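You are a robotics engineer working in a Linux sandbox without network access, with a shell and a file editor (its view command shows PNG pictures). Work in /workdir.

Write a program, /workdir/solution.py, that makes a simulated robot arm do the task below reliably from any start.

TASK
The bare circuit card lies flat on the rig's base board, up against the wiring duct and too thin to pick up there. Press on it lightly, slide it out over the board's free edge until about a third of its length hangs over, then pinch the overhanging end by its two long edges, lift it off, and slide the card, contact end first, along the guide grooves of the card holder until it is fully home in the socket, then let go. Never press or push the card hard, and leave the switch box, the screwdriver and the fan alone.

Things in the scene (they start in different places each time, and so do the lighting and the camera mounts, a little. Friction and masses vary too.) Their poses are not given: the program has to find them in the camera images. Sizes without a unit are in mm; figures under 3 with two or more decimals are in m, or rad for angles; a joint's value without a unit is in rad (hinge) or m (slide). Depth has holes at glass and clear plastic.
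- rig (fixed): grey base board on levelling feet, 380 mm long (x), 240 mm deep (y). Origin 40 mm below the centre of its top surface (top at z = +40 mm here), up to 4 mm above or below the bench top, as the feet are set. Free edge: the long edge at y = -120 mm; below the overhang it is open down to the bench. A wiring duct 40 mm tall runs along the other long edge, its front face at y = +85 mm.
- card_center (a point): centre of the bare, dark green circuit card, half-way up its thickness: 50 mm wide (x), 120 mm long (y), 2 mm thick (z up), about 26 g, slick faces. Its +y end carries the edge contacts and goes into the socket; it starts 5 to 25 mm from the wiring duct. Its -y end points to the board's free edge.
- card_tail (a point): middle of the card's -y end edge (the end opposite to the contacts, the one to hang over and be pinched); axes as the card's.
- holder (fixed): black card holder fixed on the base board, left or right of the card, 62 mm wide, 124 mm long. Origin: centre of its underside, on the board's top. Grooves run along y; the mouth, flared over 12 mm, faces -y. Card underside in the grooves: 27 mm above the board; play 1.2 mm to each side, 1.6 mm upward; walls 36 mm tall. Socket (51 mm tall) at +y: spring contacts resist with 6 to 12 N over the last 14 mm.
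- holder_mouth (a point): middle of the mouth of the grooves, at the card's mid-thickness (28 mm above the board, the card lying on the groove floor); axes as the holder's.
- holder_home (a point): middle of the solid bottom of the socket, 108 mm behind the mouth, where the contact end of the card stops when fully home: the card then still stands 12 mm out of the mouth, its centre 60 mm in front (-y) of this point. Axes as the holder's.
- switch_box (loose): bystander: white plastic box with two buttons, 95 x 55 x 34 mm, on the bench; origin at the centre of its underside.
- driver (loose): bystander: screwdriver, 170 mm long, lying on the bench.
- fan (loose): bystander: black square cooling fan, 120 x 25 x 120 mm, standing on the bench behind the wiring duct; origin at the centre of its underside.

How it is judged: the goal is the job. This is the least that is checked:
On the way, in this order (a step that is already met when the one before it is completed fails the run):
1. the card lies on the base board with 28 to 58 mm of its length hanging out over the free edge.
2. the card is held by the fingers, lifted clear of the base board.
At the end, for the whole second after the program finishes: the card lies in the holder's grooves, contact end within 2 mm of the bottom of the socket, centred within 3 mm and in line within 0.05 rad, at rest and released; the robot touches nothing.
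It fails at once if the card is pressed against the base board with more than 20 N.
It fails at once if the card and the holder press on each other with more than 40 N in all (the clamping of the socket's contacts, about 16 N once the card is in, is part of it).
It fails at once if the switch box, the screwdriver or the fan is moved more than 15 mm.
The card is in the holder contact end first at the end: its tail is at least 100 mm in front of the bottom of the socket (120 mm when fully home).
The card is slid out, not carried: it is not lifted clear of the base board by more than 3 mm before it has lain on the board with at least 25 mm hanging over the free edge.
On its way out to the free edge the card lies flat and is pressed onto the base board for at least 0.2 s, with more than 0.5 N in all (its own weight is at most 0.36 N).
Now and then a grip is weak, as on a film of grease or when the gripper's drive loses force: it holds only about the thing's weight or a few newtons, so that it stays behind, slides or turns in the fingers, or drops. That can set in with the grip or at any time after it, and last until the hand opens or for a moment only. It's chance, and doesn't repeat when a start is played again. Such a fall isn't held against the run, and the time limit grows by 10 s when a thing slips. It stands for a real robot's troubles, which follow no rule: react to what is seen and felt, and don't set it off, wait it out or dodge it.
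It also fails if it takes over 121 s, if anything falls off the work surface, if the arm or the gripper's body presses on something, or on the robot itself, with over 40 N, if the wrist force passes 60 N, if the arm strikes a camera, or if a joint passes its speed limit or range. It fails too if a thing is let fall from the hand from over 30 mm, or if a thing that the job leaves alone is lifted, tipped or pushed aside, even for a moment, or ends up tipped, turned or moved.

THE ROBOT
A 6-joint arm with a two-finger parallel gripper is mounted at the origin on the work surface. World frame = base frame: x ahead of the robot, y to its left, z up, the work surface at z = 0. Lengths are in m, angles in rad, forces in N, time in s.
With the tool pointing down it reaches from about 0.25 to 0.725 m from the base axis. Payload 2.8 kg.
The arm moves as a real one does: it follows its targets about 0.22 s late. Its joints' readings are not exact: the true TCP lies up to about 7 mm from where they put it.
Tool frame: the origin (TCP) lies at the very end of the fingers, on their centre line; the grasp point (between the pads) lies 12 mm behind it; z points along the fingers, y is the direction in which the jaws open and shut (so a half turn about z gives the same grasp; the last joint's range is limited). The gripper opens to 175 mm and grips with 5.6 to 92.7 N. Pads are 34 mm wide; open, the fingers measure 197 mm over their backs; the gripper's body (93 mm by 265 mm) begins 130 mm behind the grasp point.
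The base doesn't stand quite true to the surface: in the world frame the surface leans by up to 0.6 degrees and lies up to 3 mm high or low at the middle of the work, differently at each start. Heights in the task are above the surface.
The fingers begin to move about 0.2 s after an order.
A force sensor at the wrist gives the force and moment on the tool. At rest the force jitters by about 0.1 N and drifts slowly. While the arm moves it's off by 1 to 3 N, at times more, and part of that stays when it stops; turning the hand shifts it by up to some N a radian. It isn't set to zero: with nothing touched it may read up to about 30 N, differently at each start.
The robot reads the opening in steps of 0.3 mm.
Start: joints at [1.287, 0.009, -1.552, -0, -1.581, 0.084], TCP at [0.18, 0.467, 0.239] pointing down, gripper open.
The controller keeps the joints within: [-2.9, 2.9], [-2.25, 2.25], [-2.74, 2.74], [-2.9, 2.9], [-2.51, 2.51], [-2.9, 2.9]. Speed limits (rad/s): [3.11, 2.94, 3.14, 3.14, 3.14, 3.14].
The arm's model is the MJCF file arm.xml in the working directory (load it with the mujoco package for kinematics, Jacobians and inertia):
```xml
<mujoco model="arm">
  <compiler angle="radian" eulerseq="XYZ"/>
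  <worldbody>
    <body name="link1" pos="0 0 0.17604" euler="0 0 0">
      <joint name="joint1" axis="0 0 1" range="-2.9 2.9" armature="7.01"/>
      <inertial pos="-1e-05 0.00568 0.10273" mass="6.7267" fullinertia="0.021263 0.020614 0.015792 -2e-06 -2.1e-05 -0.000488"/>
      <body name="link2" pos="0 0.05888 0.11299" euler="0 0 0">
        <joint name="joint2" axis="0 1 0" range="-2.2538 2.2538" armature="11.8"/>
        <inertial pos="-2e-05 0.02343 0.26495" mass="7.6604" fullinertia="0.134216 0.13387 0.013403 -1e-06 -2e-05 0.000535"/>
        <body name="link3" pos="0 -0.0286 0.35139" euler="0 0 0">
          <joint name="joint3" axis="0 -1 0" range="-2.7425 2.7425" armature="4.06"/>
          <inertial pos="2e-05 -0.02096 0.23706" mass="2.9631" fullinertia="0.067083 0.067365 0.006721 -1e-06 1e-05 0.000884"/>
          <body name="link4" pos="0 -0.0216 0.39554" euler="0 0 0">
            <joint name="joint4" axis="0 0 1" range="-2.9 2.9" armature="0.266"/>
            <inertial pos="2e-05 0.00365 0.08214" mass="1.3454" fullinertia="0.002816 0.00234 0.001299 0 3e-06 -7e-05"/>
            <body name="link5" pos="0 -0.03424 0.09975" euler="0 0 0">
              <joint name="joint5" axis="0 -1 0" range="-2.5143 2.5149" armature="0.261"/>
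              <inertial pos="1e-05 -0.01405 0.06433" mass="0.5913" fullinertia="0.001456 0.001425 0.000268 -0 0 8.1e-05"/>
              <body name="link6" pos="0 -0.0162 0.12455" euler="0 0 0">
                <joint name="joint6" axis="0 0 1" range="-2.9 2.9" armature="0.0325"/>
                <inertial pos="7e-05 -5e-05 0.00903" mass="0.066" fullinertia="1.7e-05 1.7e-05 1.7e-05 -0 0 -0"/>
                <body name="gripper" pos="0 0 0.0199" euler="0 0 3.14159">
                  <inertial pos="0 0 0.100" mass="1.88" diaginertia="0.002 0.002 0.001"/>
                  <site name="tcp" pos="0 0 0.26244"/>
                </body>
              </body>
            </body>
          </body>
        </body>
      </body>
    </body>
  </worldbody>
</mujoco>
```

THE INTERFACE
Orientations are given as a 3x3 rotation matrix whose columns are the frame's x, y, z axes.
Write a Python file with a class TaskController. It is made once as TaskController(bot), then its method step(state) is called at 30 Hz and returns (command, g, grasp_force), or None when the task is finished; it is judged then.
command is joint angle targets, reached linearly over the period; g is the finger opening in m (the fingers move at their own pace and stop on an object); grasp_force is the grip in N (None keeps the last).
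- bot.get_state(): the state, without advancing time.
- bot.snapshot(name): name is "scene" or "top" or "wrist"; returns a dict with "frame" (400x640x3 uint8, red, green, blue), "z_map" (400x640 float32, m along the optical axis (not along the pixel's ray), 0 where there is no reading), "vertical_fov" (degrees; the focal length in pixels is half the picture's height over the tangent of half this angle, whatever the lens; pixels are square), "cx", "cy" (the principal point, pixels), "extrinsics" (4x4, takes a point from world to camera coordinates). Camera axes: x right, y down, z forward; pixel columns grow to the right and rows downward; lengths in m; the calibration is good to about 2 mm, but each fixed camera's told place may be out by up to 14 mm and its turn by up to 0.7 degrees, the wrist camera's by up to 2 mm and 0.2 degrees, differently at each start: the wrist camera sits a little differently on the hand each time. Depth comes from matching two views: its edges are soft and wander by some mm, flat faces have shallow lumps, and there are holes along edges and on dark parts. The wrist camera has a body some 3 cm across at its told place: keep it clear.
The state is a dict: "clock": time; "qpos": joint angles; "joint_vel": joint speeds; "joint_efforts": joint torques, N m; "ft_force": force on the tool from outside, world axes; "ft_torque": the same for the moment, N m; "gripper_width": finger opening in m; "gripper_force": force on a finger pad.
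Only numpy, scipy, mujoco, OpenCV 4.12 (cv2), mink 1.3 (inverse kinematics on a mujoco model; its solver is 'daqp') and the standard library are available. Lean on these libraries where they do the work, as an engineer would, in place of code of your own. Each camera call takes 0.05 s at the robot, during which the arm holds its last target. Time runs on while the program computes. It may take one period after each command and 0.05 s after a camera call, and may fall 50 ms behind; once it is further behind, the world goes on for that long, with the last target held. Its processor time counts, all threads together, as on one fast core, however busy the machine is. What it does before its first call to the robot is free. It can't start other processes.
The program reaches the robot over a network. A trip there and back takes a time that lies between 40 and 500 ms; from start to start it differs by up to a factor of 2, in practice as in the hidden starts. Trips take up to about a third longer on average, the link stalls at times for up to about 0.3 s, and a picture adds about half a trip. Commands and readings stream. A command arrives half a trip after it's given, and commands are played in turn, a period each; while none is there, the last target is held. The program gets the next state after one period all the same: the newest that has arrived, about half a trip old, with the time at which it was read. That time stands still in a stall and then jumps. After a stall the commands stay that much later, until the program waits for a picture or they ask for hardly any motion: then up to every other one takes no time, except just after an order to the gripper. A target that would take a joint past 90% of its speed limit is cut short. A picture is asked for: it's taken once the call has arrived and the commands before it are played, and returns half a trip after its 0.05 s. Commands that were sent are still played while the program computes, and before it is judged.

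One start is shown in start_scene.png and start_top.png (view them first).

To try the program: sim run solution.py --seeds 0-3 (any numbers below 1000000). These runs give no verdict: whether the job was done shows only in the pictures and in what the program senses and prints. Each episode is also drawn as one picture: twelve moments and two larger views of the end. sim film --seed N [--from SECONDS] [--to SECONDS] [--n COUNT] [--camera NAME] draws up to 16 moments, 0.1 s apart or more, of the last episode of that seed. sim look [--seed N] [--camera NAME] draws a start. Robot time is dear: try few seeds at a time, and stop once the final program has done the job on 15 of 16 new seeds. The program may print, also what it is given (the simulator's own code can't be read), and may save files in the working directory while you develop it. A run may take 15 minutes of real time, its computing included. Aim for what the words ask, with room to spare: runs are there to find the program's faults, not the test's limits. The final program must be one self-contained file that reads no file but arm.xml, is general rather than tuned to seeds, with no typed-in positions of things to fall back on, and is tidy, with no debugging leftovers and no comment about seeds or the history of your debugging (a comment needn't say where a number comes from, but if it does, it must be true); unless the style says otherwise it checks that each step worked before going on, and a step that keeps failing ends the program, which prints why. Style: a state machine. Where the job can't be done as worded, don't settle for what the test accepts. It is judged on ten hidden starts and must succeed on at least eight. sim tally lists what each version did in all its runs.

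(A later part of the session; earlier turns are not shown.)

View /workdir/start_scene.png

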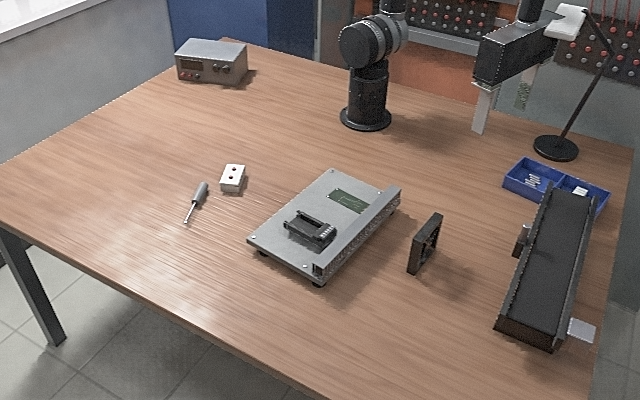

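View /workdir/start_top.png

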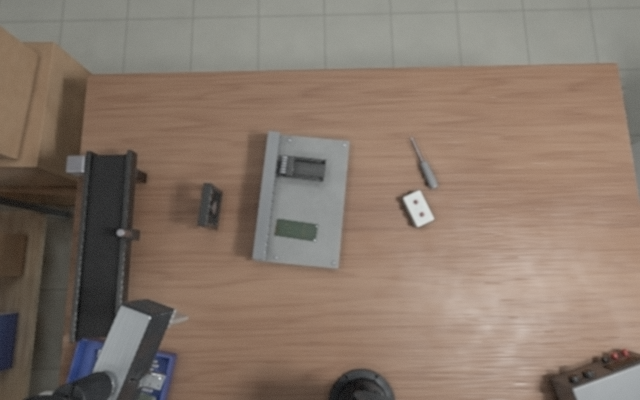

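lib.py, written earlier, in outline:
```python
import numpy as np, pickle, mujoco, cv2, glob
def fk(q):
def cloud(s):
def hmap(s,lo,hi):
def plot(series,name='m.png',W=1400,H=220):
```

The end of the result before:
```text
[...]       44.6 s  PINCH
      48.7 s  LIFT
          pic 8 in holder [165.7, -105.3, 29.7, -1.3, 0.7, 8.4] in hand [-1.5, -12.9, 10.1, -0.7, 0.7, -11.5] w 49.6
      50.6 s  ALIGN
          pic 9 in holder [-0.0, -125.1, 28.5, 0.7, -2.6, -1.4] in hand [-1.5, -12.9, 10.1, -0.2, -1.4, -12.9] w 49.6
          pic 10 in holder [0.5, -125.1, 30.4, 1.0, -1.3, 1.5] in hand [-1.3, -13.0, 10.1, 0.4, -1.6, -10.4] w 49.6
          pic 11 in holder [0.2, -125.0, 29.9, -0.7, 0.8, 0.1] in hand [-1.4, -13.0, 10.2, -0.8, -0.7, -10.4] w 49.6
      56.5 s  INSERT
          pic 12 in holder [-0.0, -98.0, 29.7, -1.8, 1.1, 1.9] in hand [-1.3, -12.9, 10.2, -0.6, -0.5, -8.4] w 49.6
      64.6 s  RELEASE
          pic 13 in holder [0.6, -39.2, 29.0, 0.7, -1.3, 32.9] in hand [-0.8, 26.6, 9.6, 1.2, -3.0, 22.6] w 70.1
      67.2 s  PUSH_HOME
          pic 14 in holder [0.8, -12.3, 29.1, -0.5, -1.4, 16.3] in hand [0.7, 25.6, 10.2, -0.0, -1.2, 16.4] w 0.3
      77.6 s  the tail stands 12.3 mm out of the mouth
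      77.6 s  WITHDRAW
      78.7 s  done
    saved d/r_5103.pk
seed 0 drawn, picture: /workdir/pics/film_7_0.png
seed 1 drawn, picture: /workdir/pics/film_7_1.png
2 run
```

```bash
cd /workdir; cat > pl.py <<'E'
from lib import *; import sys
pics,log,msgs=pickle.load(open(sys.argv[1],'rb')); a,b=(float(sys.argv[2]),float(sys.argv[3])) if len(sys.argv)>2 else (7,200)
log=[l for l in log if l[5] is not None and a<l[0]['clock']<b]
t=np.array([l[0]['clock'] for l in log]); H=log[-1][5]; Hi=np.linalg.inv(H)
F=np.array([l[3] for l in log])@H[:3,:3]; P=np.array([(Hi@l[2])[:3,3] for l in log])*1e3; T=np.array([(Hi@l[1])[:3,3] for l in log])*1e3
plot([('F x y z (blue green red)',[(t,F[:,i]) for i in range(3)]),('y',[(t,P[:,1]),(t,T[:,1])]),('z',[(t,P[:,2]),(t,T[:,2])]),('x',[(t,P[:,0]),(t,T[:,0])]),('width, grip',[(t,[l[0]['gripper_width']*1e3 for l in log]),(t,[l[0]['gripper_force'] for l in log])])],sys.argv[4] if len(sys.argv)>4 else 'm.png',H=230)
E
python pl.py d/r_5102.pk 7 200 m.png; python pl.py d/r_5103.pk 7 200 m2.png
```

View /workdir/m.png

View /workdir/m2.png

View /workdir/pics/film_7_1.png

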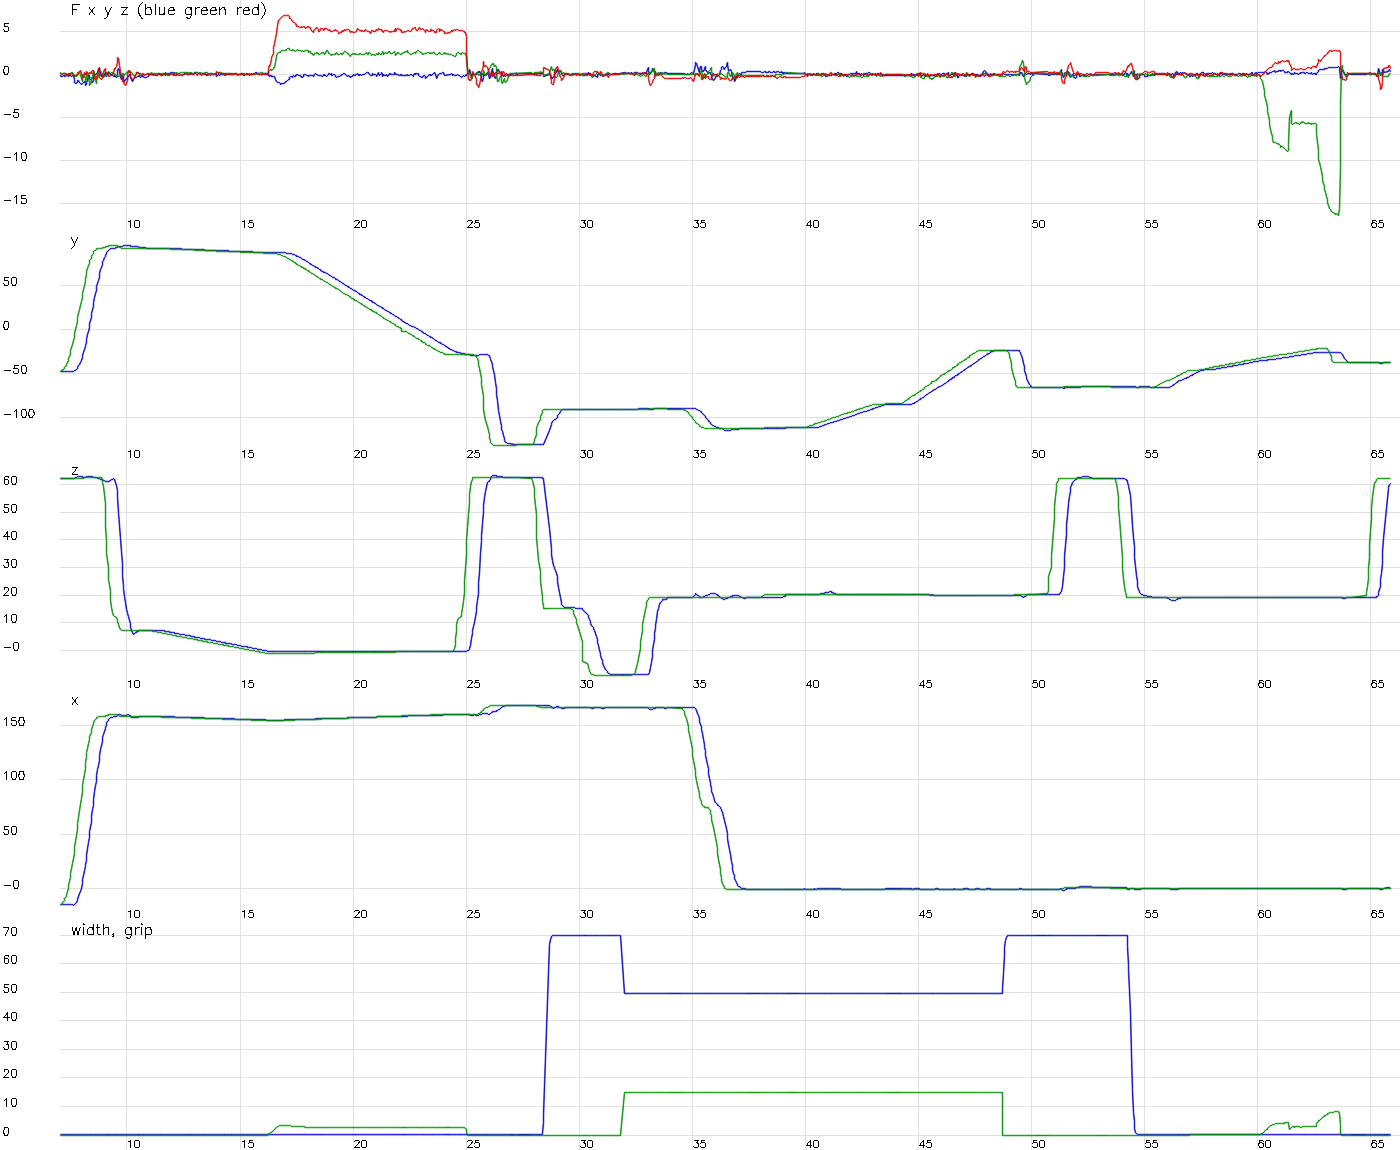

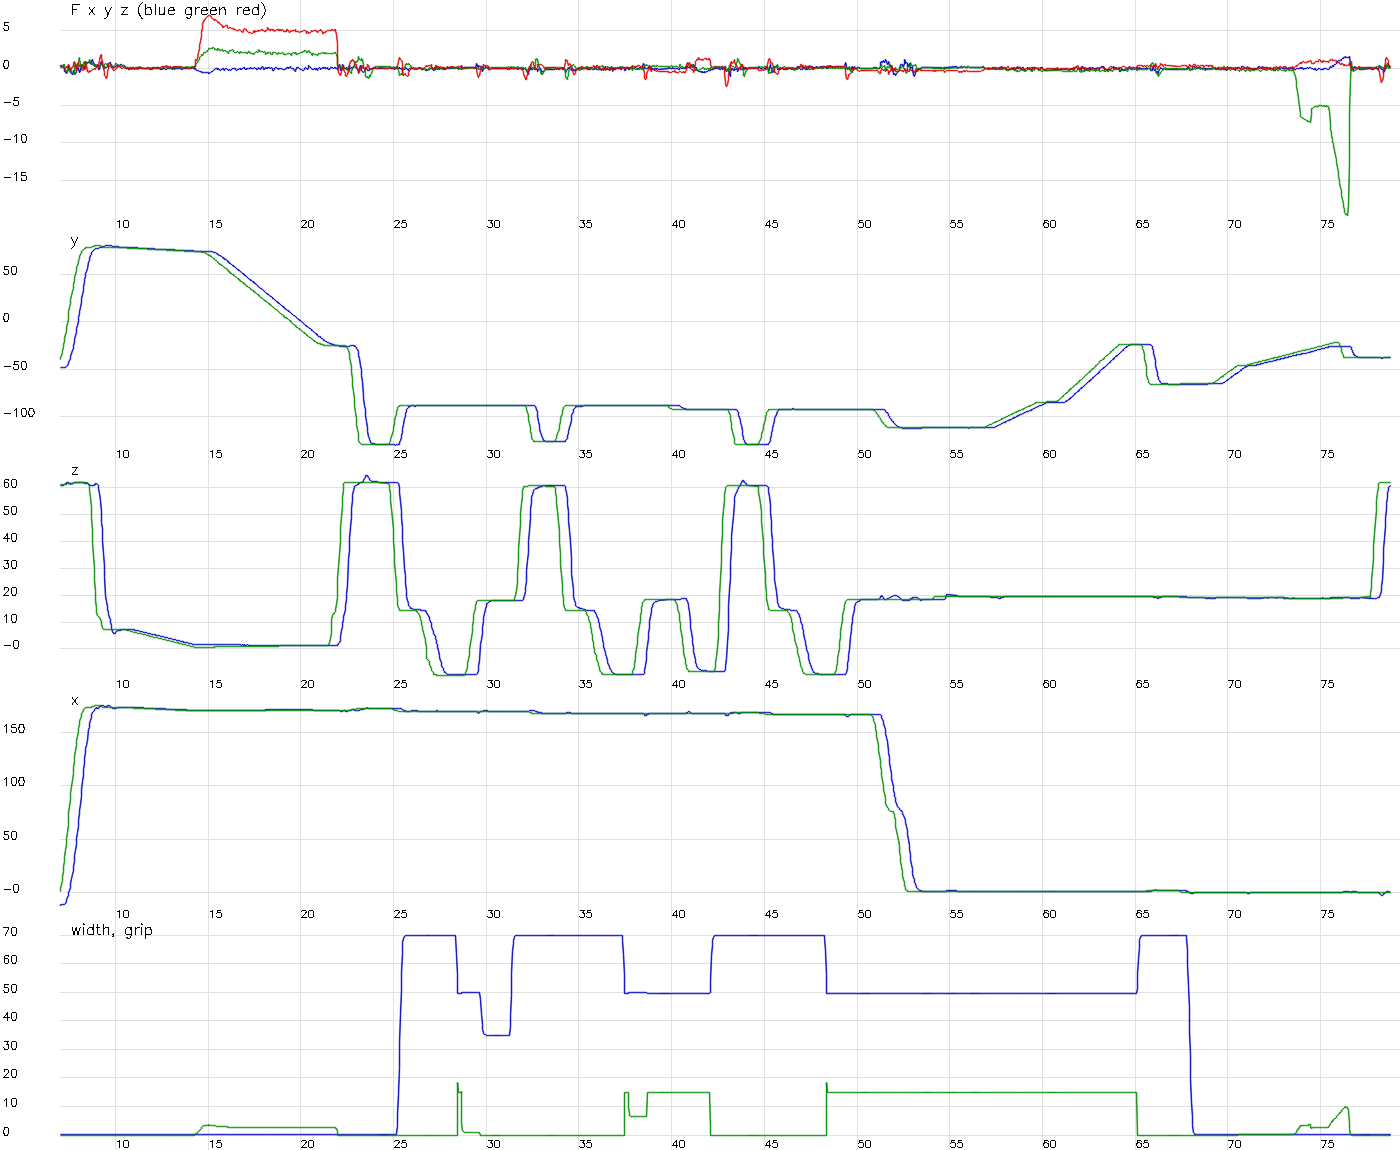

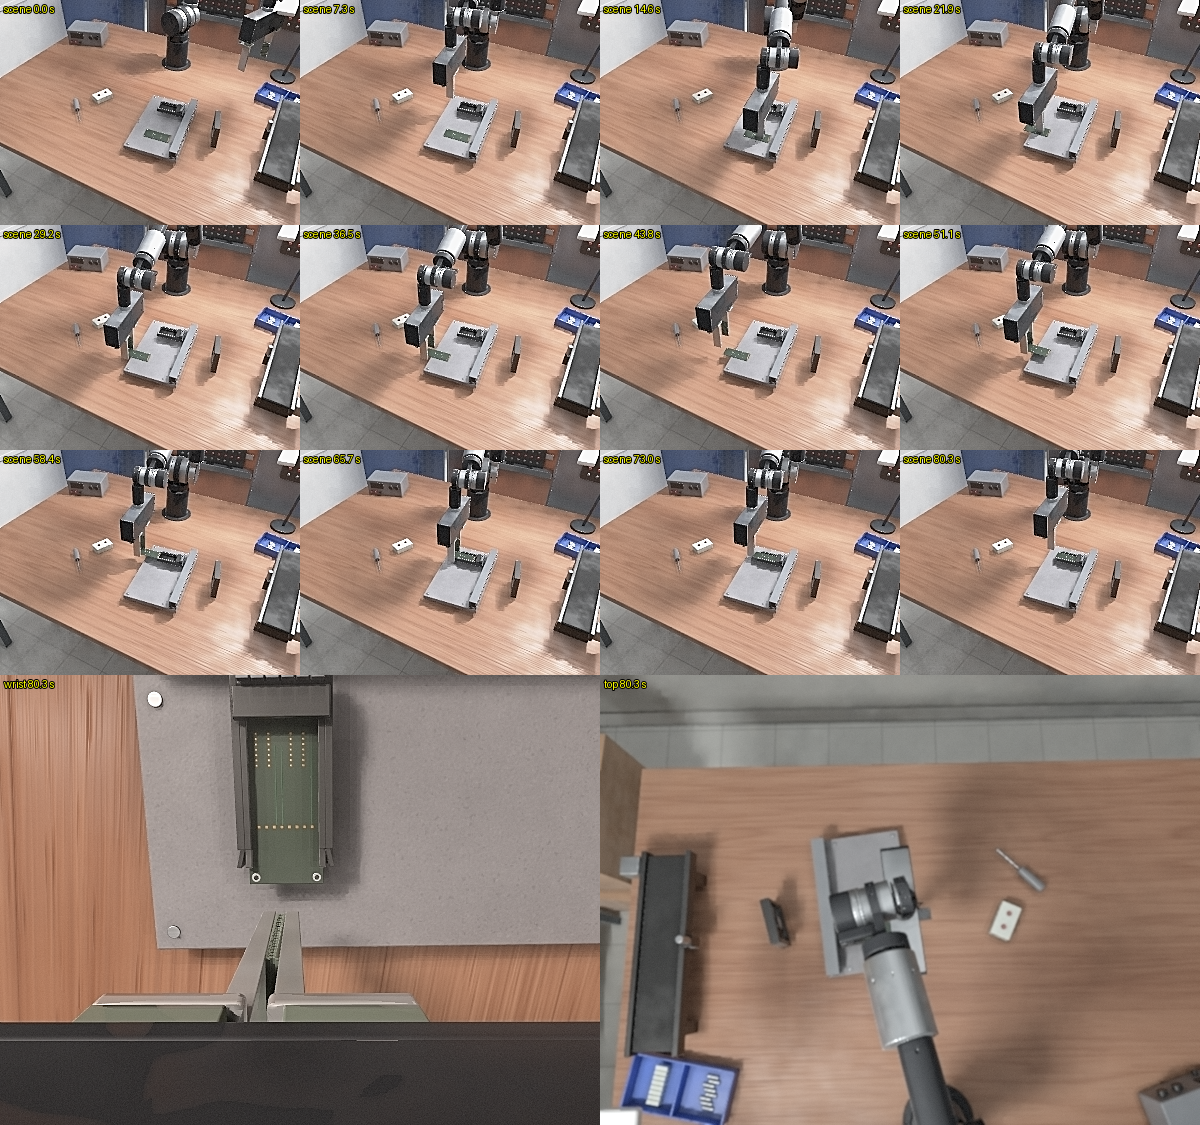

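```bash
cd /workdir; cat > seat.py <<'E'
from lib import *; import sys
S=[]
for f in sys.argv[1:]:
    pics,log,msgs=pickle.load(open(f,'rb')); t0=[t for t,m in msgs if m=='PUSH_HOME'][0]
    log=[l for l in log if l[0]['clock']>t0+2.5]; H=log[-1][5]; Hi=np.linalg.inv(H)
    F=np.array([l[3] for l in log])@H[:3,:3]; y=np.array([(Hi@l[2])[1,3] for l in log])*1e3+29; T=np.array([(Hi@l[1])[1,3] for l in log])*1e3+29
    k=y>-20; S.append((f,[(y[k],-F[k,1]),(y[k],F[k,2]),(y[k],(T-y)[k].clip(0,9))]))
plot(S,H=260)
E
python seat.py d/r_5102.pk d/r_5103.pk
```

View /workdir/m.png

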